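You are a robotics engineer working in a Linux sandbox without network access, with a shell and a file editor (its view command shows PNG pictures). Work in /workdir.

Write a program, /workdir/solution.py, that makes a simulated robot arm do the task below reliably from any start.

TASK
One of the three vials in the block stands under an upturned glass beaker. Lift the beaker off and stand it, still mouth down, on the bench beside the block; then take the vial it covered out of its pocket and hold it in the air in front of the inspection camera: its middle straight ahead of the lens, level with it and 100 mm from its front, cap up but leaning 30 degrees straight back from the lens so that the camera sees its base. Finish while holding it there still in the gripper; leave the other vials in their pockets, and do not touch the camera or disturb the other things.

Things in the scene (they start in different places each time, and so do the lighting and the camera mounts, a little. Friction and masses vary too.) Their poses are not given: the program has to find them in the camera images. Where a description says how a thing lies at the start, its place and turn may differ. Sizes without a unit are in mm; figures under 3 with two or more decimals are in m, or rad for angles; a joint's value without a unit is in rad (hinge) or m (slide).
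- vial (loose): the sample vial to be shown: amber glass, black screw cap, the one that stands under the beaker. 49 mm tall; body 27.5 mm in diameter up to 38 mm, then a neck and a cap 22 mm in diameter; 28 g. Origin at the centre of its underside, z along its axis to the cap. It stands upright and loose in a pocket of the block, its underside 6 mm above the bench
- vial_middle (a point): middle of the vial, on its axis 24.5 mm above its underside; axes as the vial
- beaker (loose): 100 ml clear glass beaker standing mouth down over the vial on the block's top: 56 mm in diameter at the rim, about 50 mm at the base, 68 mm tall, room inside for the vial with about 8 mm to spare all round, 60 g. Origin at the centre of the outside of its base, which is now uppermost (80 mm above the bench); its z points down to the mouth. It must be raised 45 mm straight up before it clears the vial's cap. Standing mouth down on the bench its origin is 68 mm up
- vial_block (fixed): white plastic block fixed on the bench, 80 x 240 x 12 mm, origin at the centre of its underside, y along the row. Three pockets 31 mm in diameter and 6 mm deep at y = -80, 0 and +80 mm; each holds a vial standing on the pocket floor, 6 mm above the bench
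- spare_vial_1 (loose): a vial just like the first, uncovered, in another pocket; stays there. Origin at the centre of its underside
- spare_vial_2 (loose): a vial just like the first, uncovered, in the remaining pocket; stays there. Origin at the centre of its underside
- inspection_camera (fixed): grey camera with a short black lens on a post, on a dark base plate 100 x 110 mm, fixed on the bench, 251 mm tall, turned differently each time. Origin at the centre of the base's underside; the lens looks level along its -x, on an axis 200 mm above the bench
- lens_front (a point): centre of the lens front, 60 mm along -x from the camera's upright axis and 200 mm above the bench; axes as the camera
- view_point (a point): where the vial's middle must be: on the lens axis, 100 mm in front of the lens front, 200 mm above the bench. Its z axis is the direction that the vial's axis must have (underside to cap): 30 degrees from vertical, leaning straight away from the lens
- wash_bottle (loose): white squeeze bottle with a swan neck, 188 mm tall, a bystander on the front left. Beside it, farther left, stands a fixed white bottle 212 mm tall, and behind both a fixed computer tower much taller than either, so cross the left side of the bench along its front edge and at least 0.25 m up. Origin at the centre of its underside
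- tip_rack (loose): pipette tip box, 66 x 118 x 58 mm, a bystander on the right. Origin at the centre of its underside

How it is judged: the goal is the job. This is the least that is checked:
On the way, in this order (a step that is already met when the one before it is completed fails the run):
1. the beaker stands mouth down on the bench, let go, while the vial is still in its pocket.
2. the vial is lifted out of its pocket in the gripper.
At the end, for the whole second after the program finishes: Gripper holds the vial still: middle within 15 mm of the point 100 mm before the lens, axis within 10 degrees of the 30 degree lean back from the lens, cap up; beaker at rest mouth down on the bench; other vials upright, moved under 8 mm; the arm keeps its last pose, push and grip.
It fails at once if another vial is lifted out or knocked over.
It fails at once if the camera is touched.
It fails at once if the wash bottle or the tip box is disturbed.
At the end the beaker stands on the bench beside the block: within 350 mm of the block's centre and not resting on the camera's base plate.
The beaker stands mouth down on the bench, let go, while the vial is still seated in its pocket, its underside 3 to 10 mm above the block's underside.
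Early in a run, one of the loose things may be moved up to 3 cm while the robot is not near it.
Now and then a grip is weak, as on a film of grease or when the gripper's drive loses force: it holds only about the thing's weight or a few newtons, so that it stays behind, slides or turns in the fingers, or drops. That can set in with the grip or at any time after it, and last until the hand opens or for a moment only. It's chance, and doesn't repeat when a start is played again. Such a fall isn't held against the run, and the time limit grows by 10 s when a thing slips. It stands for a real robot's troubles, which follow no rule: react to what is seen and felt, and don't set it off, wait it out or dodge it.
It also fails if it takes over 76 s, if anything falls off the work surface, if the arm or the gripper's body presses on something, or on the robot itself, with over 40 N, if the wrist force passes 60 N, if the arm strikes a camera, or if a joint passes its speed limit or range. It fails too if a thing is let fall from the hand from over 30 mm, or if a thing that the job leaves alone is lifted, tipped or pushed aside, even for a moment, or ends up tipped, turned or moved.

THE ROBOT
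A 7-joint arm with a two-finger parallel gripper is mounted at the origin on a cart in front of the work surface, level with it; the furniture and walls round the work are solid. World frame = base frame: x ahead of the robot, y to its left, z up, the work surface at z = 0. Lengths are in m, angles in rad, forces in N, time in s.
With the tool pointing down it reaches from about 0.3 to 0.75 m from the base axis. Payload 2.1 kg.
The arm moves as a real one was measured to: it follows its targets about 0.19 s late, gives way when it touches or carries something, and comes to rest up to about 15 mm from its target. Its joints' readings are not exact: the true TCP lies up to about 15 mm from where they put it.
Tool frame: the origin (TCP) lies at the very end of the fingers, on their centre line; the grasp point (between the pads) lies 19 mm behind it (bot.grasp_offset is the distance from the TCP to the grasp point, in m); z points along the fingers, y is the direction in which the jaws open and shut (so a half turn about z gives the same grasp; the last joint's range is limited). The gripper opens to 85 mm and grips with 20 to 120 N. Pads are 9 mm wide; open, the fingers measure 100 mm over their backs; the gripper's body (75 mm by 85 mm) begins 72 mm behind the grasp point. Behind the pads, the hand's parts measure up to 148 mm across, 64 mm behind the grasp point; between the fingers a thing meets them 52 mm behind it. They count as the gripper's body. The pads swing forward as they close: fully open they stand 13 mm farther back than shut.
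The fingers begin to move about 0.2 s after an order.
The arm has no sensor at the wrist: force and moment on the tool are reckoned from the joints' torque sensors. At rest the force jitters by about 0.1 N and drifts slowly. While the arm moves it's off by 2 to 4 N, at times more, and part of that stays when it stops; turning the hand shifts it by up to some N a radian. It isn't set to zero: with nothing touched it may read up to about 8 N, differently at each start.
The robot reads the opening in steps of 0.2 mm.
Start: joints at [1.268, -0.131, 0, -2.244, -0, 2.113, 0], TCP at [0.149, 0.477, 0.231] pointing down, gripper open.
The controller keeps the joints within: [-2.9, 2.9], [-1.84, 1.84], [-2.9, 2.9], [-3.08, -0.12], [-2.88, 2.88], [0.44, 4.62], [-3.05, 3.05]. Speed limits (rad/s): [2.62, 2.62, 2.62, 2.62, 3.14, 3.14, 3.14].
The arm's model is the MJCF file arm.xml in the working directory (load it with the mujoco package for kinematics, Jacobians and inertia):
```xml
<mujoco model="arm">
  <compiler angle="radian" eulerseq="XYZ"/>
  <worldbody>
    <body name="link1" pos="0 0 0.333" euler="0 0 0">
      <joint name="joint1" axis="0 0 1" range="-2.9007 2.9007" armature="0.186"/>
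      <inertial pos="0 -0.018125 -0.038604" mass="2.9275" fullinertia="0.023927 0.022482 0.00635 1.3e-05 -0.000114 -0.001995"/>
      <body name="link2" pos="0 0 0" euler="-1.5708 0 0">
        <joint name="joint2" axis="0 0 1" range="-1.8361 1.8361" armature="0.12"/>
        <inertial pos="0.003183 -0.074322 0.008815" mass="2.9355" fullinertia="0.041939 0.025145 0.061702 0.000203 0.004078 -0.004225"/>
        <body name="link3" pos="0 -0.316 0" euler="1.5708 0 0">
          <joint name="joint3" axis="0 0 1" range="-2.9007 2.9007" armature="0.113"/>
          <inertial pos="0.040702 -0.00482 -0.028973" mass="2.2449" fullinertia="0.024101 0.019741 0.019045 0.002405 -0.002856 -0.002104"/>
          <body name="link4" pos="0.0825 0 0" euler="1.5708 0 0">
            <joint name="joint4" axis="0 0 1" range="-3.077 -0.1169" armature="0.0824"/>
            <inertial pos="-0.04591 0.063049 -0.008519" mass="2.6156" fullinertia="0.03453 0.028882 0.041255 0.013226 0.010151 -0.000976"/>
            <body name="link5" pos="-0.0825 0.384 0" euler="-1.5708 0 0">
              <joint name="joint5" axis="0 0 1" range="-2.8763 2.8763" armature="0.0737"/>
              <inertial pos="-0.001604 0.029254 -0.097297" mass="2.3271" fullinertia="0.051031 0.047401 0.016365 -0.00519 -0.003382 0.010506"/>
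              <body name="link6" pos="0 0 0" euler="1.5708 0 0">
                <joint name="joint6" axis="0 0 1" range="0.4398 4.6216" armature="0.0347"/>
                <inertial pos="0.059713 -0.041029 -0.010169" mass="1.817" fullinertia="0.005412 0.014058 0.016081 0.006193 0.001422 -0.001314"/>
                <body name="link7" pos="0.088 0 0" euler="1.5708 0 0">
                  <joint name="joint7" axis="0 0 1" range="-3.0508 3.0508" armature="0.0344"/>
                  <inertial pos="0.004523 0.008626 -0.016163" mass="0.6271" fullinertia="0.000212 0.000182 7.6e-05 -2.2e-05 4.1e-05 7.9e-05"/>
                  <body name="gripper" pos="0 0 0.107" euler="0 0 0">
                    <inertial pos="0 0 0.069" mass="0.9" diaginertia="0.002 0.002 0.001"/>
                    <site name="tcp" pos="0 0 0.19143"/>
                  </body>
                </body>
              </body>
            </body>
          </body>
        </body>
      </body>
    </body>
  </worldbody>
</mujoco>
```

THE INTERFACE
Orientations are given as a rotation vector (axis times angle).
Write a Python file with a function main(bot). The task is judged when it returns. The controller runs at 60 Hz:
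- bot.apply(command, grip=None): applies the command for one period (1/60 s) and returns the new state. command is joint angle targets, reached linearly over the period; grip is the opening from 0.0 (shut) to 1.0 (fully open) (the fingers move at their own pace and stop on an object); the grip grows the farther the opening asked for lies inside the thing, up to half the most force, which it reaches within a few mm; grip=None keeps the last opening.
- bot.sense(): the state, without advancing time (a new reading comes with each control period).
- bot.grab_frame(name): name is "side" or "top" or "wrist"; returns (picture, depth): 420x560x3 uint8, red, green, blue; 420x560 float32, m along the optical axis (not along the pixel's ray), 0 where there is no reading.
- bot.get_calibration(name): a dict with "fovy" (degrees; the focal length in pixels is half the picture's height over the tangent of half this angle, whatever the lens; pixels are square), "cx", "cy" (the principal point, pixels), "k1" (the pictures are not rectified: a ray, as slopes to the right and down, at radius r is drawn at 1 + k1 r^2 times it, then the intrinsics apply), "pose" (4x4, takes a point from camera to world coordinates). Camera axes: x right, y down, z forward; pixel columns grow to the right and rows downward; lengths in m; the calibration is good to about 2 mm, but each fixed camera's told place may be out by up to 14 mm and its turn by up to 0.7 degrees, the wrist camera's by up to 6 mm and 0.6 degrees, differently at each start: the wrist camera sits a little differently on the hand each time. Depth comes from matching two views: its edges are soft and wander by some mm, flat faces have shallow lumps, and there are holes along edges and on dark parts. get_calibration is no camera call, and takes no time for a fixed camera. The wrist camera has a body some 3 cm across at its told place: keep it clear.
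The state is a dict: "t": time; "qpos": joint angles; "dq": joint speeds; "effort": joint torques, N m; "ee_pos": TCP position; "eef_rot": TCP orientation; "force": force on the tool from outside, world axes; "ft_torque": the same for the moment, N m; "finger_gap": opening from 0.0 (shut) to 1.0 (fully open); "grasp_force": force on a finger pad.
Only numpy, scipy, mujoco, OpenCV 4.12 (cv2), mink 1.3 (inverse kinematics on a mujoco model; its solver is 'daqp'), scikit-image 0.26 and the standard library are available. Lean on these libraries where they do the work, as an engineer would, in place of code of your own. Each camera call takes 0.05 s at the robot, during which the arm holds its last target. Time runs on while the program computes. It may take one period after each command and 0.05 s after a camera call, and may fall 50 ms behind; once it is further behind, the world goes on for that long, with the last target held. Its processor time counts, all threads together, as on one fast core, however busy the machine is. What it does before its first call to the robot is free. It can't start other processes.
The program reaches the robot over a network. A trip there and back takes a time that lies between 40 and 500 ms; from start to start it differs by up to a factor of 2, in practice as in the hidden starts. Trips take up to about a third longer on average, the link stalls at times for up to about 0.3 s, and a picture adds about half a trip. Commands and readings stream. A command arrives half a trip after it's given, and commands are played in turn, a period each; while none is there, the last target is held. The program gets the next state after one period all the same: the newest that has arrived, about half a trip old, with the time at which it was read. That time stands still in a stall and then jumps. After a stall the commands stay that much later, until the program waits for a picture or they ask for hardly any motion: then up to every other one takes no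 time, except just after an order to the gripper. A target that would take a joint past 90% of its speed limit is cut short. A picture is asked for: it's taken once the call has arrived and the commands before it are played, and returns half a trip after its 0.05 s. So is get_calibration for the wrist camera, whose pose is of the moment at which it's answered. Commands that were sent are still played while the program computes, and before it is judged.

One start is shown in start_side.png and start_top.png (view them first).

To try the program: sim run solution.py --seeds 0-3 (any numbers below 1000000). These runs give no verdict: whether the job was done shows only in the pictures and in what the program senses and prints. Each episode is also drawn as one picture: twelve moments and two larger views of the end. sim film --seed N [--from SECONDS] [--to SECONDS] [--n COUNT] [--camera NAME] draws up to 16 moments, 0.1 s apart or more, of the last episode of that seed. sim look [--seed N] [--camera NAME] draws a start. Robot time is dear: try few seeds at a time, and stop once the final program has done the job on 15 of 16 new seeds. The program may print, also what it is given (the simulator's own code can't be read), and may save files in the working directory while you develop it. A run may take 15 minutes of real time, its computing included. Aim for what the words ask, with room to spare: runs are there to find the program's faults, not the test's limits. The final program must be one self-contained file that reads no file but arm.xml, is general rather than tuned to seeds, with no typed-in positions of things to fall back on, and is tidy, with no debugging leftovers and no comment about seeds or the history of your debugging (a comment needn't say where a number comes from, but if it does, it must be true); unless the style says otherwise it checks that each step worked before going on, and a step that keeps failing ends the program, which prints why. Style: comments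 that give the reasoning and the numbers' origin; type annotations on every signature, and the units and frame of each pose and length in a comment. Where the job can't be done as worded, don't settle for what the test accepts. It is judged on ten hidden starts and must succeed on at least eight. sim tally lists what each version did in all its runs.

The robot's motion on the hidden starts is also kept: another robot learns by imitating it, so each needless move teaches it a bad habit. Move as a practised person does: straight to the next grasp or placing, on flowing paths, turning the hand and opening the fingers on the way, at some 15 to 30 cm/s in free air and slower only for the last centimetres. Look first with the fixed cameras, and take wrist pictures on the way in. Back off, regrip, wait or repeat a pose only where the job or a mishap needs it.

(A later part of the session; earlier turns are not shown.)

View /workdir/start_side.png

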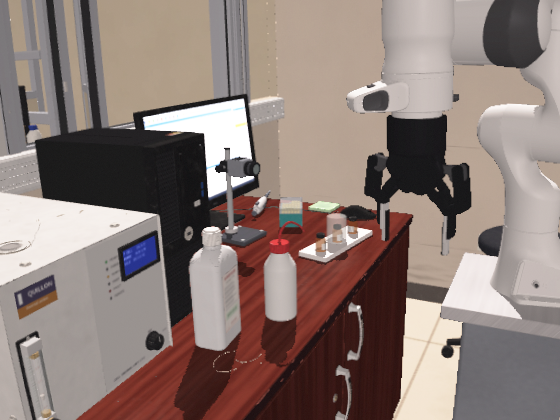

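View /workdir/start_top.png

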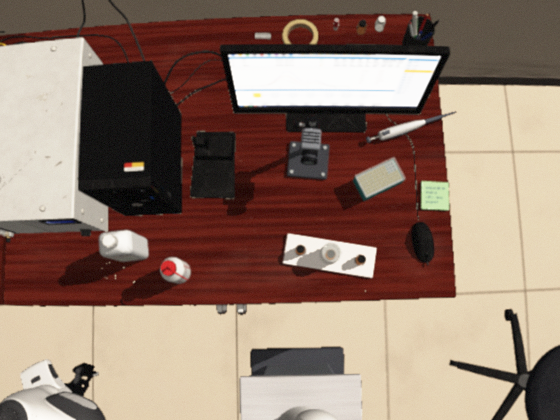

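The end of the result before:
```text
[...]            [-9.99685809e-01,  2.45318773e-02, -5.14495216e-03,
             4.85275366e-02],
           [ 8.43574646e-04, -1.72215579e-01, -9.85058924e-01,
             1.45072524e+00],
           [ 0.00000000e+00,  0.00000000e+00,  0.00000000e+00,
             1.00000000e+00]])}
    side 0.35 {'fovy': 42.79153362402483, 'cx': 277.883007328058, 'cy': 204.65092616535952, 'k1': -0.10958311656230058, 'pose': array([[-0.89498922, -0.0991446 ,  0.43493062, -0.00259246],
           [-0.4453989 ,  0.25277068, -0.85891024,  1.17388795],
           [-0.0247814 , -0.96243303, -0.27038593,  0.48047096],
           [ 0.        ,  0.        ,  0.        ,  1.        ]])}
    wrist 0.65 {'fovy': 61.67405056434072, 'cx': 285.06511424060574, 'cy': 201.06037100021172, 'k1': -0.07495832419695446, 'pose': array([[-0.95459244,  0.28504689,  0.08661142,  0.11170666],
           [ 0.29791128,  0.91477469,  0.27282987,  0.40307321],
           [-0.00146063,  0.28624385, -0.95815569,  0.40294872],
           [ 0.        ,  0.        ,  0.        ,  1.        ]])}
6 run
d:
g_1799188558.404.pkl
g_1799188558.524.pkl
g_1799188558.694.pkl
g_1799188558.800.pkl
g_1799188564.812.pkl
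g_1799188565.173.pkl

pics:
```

```bash
cd /workdir; cat > u.py <<'E'
import numpy as np, pickle, glob, cv2
def rays(c):
    f=210/np.tan(np.radians(c['fovy'])/2)
    u,v=np.meshgrid(np.arange(560.),np.arange(420.))
    d=np.dstack([(u-c['cx'])/f,(v-c['cy'])/f]); x=d.copy()
    for _ in range(15): x=d/(1+c['k1']*(x**2).sum(2,keepdims=True))
    return np.dstack([x,np.ones((420,560))])
def cloud(dep,c):
    return (rays(c)*dep[...,None])@c['pose'][:3,:3].T+c['pose'][:3,3]
def proj(P,c):
    f=210/np.tan(np.radians(c['fovy'])/2)
    p=(P-c['pose'][:3,3])@c['pose'][:3,:3]; x=p[...,:2]/p[...,2:]
    x=x*(1+c['k1']*(x**2).sum(-1,keepdims=True)); return x*f+[c['cx'],c['cy']]
def hmap(P,dep,lo,hi):
    h=cv2.applyColorMap((np.clip((P[...,2]-lo)/(hi-lo),0,1)*255).astype('u1'),cv2.COLORMAP_TURBO); h[dep==0]=0; return h
E
cat > v1.py <<'E'
from u import *
A=[];B=[];S=[]
for f in sorted(glob.glob('d/g_*')):
    o=pickle.load(open(f,'rb')); im,dep,c=o['top']; P=cloud(dep,c)
    sl=np.s_[90:310,200:440]
    A.append(cv2.resize(im[sl][...,::-1],None,fx=2.5,fy=2.5,interpolation=cv2.INTER_CUBIC)); B.append(cv2.resize(hmap(P,dep,-.03,.26)[sl],None,fx=2.5,fy=2.5,interpolation=0))
    im,dep,c=o['side'];P=cloud(dep,c); sl=np.s_[130:290,190:390]
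    S.append(np.vstack([cv2.resize(im[sl][...,::-1],None,fx=3,fy=3,interpolation=cv2.INTER_CUBIC),cv2.resize(hmap(P,dep,-.03,.26)[sl],None,fx=3,fy=3,interpolation=0)]))
cv2.imwrite('a.png',np.vstack([np.hstack(A[:3]),np.hstack(B[:3])]))
cv2.imwrite('b.png',np.vstack([np.hstack(A[3:]),np.hstack(B[3:])]))
cv2.imwrite('c.png',np.hstack(S[:3]))
E
python v1.py
```

View /workdir/a.png

View /workdir/b.png

View /workdir/c.png

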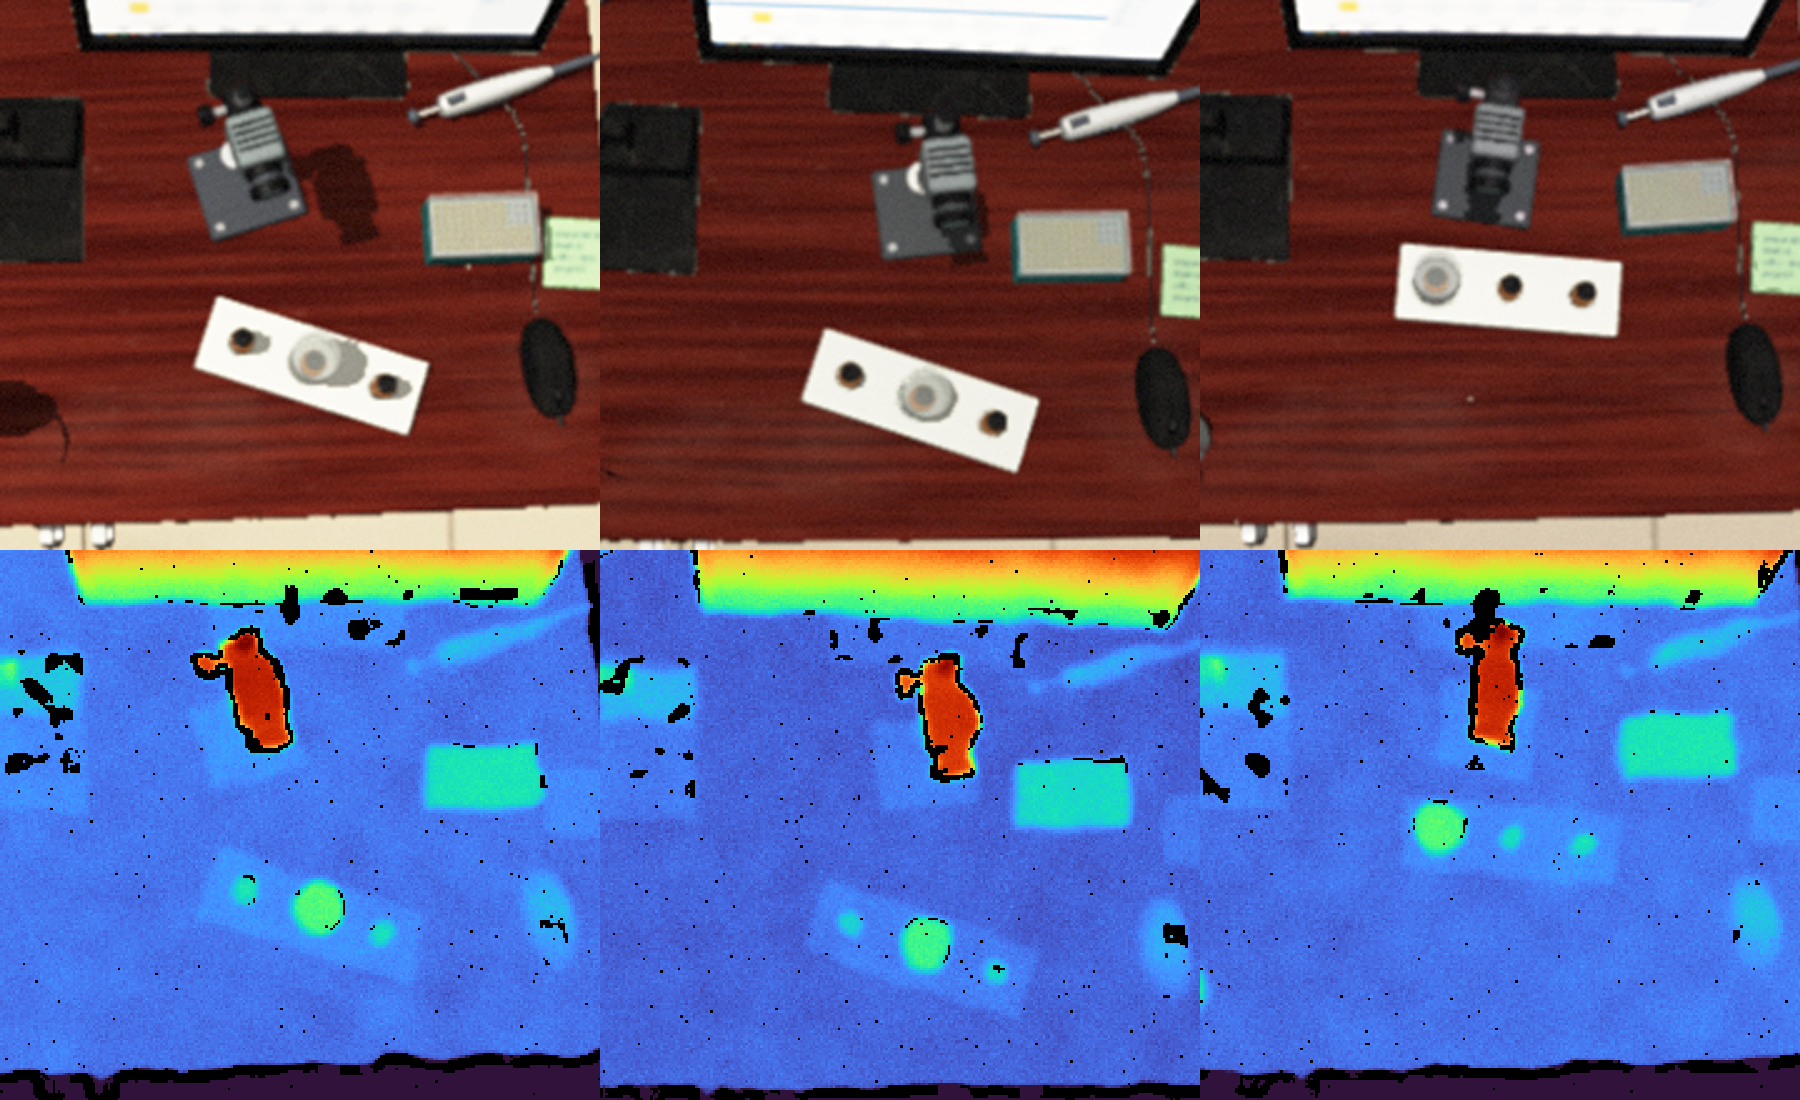

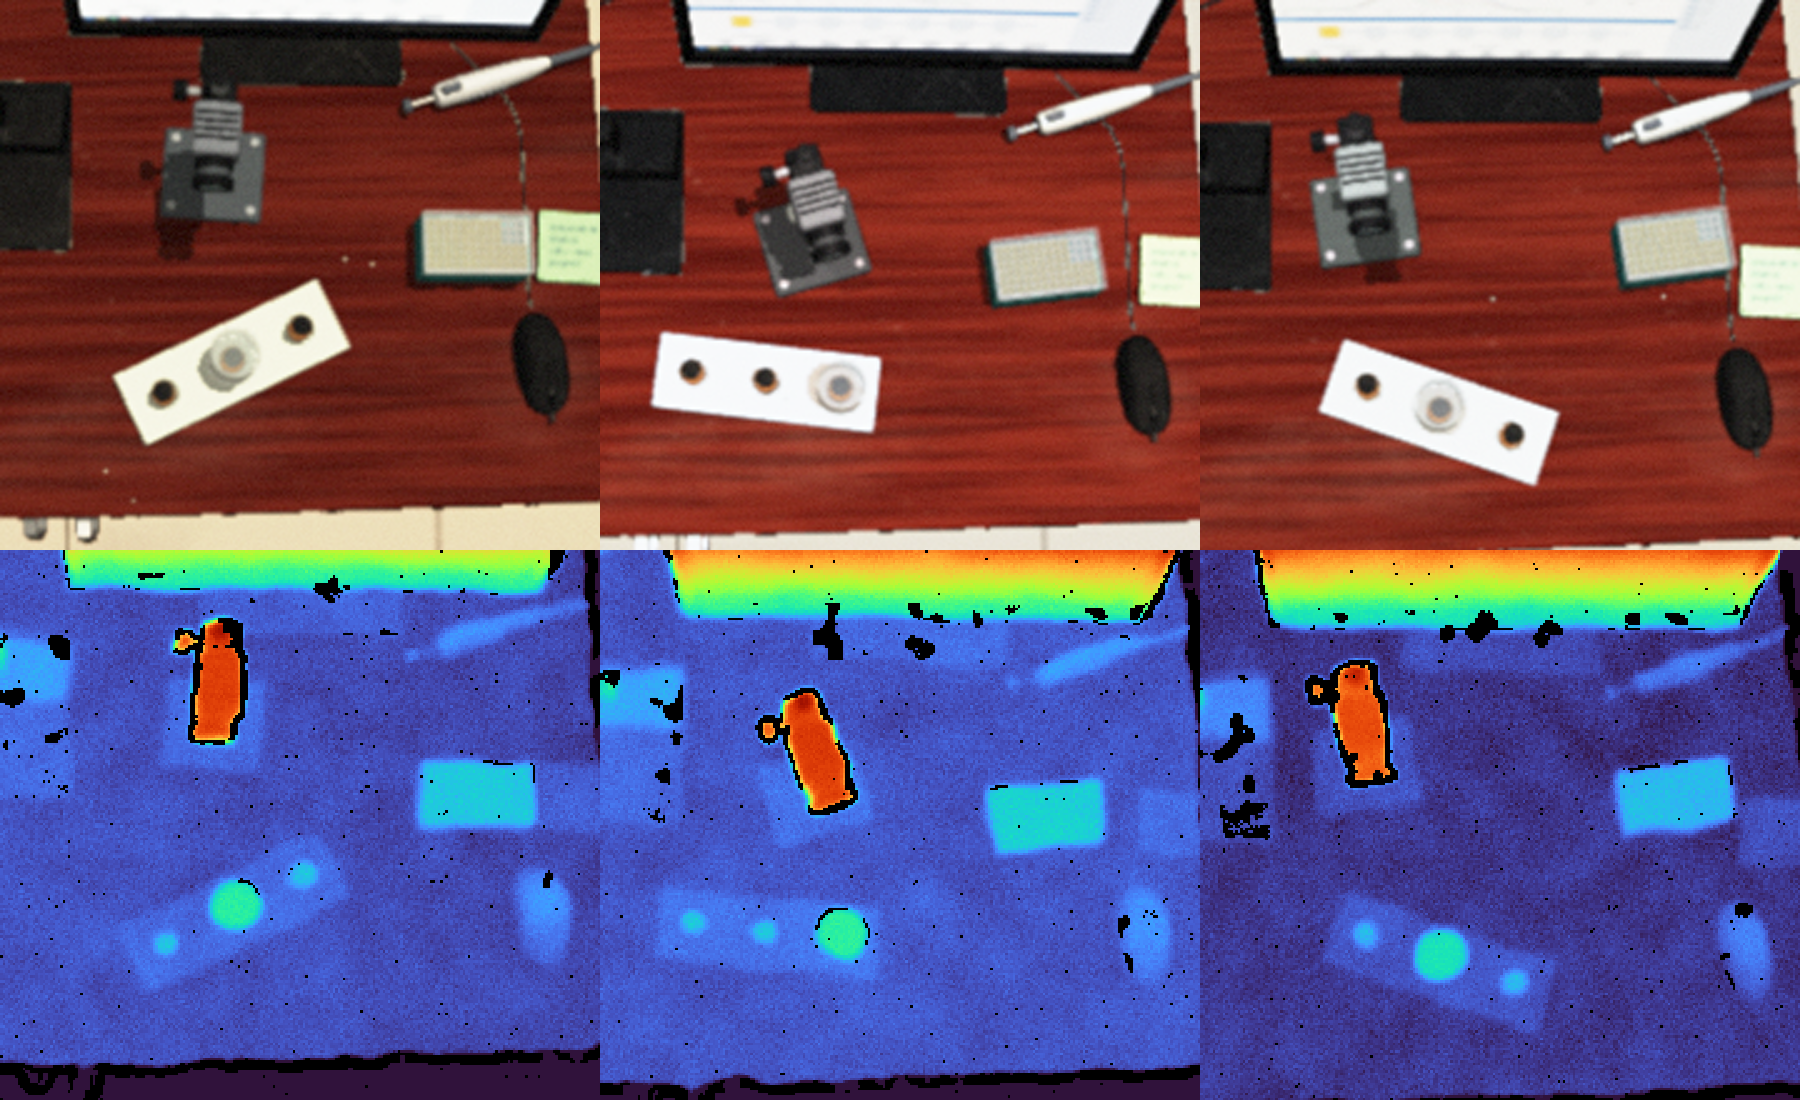

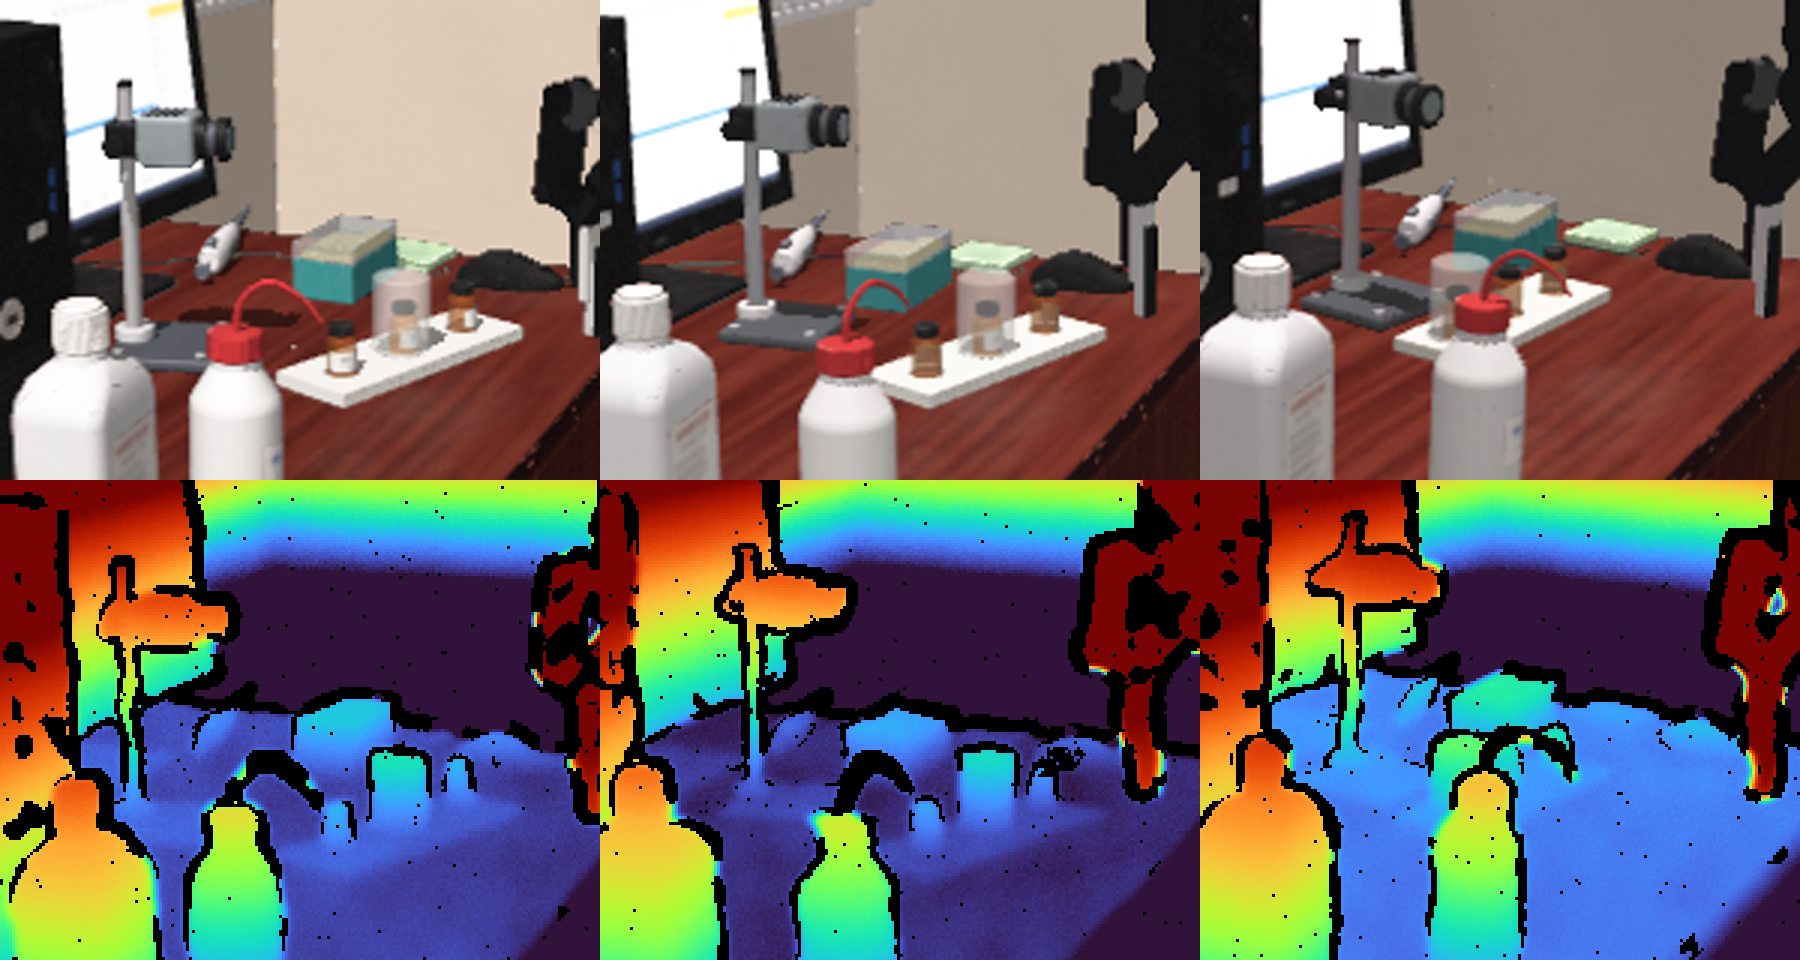

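```bash
cd /workdir; time (for s in $(seq 6 29); do sim look --seed $s --camera top; done | tail -2); ls pics | head -40; cat > v2.py <<'E'
from u import *
T=[]
for f in sorted(glob.glob('d/g_*'))[:1]:
    o=pickle.load(open(f,'rb')); im,dep,c=o['top']; P=cloud(dep,c)
    X,Y=np.meshgrid(np.arange(1.0,0,-.001),np.arange(.8,-.5,-.001),indexing='ij')
    uv=proj(np.dstack([X,Y,0*X]),c).astype('f4'); r=cv2.remap(im[...,::-1].copy(),uv[...,0],uv[...,1],1)
    for i in range(0,1000,100): cv2.line(r,(0,i),(1300,i),(0,255,0)); cv2.putText(r,f"{1-i/1000:.1f}",(0,i),0,.5,(0,255,255))
    for i in range(0,1300,100): cv2.line(r,(i,0),(i,1000),(0,255,0)); cv2.putText(r,f"{.8-i/1000:.1f}",(i,20),0,.5,(0,255,255))
    im,dep,c=o['wrist']
    w=np.vstack([im[...,::-1],cv2.applyColorMap((np.clip(dep/.25,0,1)*255).astype('u1'),20),np.zeros((160,560,3),'u1')])
    cv2.imwrite('a.png',np.hstack([r,w]))
E
python v2.py
```

View /workdir/a.png

```text
picture: /workdir/pics/look_23.png
picture: /workdir/pics/look_24.png
look_1.png
look_10.png
look_11.png
look_12.png
look_13.png
look_14.png
look_15.png
look_16.png
look_17.png
look_18.png
look_19.png
look_2.png
look_20.png
look_21.png
look_22.png
look_23.png
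look_24.png
look_3.png
look_4.png
look_5.png
look_6.png
look_7.png
look_8.png
look_9.png

real	1m4.418s
user	0m0.535s
sys	0m0.154s
```

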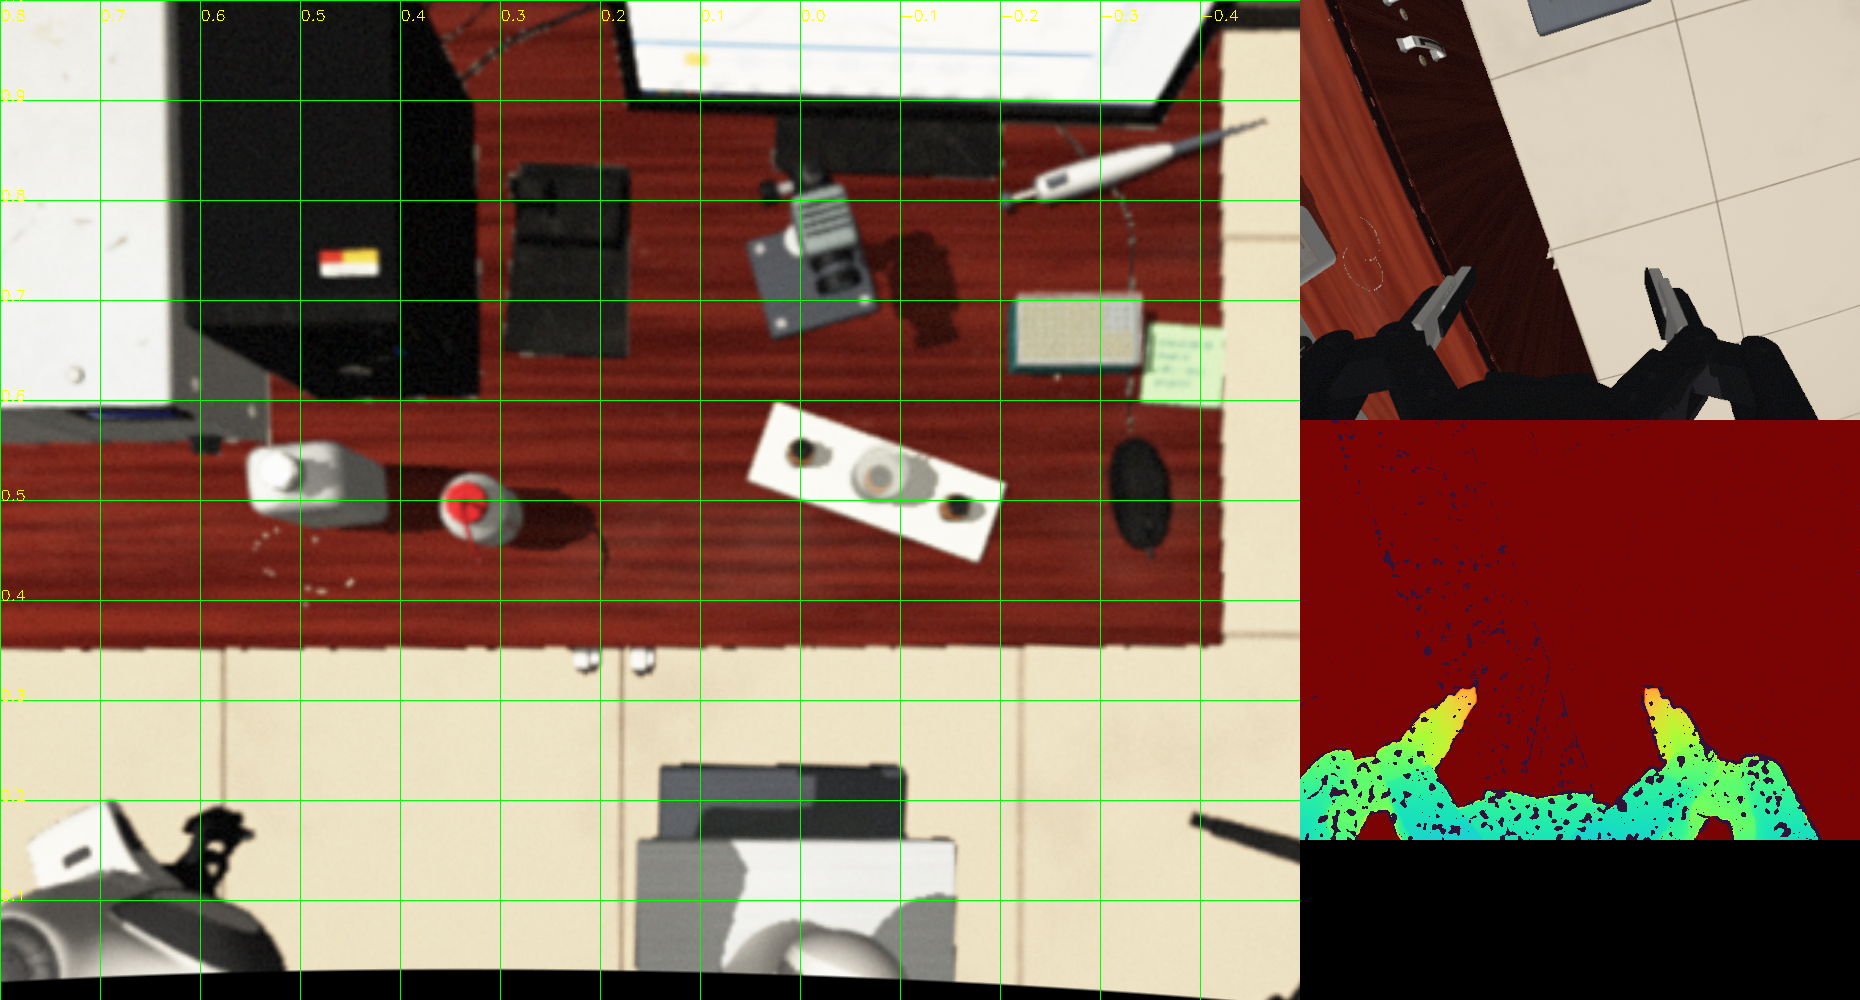

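```bash
cd /workdir; cat > v3.py <<'E'
from u import *
from scipy.spatial.transform import Rotation as R
L=[cv2.imread(f'pics/look_{i}.png') for i in range(1,25)]; print(L[0].shape)
L=[cv2.resize(l,(560,420))[95:315,150:460] for l in L]
cv2.imwrite('a.png',np.vstack([np.hstack(L[i:i+6]) for i in range(0,24,6)]))
W=[]
can=np.full((900,1800,3),255,'u1')
cols=[(255,0,0),(0,160,0),(0,0,255),(0,160,200),(200,0,200),(0,0,0)]
for k,f in enumerate(sorted(glob.glob('d/g_*'))):
    o=pickle.load(open(f,'rb')); im,dep,c=o['wrist']; s=o['s']; Rt=R.from_rotvec(s['eef_rot']).as_matrix()
    W.append(cv2.resize(im[240:420,60:460,::-1],None,fx=1.5,fy=1.5))
    P=(cloud(dep,c)-s['ee_pos'])@Rt; m=(dep>0)&(dep<.25); p=P[m]
    if k==0: print(Rt.T@c['pose'][:3,:3],Rt.T@(c['pose'][:3,3]-s['ee_pos']))
    for q in p[::3]:
        cv2.circle(can,(int(400+q[1]*4000),int(600+q[2]*4000)),0,cols[k]); 
        if q[1]>0:cv2.circle(can,(int(1000+q[0]*4000),int(600+q[2]*4000)),0,cols[k])
    if k==0:
        im,dep,c=o['side'];P=(cloud(dep,c)-s['ee_pos'])@Rt; m=(dep>0)&(np.hypot(P[...,0],P[...,1])<.13);p=P[m]
        for z in np.arange(0,-.36,-.015):
            q=p[(p[:,2]<z)&(p[:,2]>z-.015)]
            if len(q):print(round(z,3),np.percentile(q[:,:2],[1,99],axis=0).T.round(3).tolist())
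cv2.imwrite('b.png',np.vstack([np.hstack(W[:3]),np.hstack(W[3:]),can[:700]]))
E
python v3.py
```

View /workdir/a.png

View /workdir/b.png

```text
(420, 560, 3)
[[-2.51433139e-04  9.58002251e-01  2.86760569e-01]
 [-9.99998920e-01 -6.56124824e-04  1.31516056e-03]
 [ 1.44807751e-03 -2.86759929e-01  9.58001381e-01]] [-0.08212883 -0.01355496 -0.17180405]
0.0 [[-0.034, 0.008], [-0.044, 0.082]]
-0.015 [[-0.073, 0.012], [-0.05, 0.071]]
-0.03 [[-0.056, 0.013], [-0.052, 0.061]]
-0.045 [[-0.026, 0.016], [-0.053, 0.091]]
-0.06 [[-0.031, 0.019], [-0.069, 0.08]]
-0.075 [[-0.029, 0.022], [-0.068, 0.079]]
-0.09 [[-0.023, 0.026], [-0.067, 0.076]]
-0.105 [[-0.027, 0.026], [-0.065, 0.073]]
-0.12 [[-0.006, 0.041], [-0.033, 0.026]]
-0.135 [[0.001, 0.045], [-0.032, 0.032]]
-0.15 [[-0.01, 0.045], [-0.031, 0.025]]
-0.165 [[-0.034, 0.046], [-0.032, 0.04]]
-0.18 [[-0.035, 0.085], [-0.039, 0.053]]
-0.195 [[-0.028, 0.086], [-0.039, 0.075]]
-0.21 [[-0.019, 0.071], [-0.038, 0.054]]
-0.225 [[-0.098, 0.05], [-0.092, 0.038]]
-0.24 [[-0.072, 0.049], [-0.107, 0.031]]
-0.255 [[-0.059, 0.049], [-0.115, 0.028]]
-0.27 [[-0.052, 0.052], [-0.117, 0.037]]
-0.285 [[-0.052, 0.051], [-0.117, 0.032]]
-0.3 [[-0.056, 0.05], [-0.115, 0.03]]
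-0.315 [[-0.064, 0.051], [-0.112, 0.034]]
```

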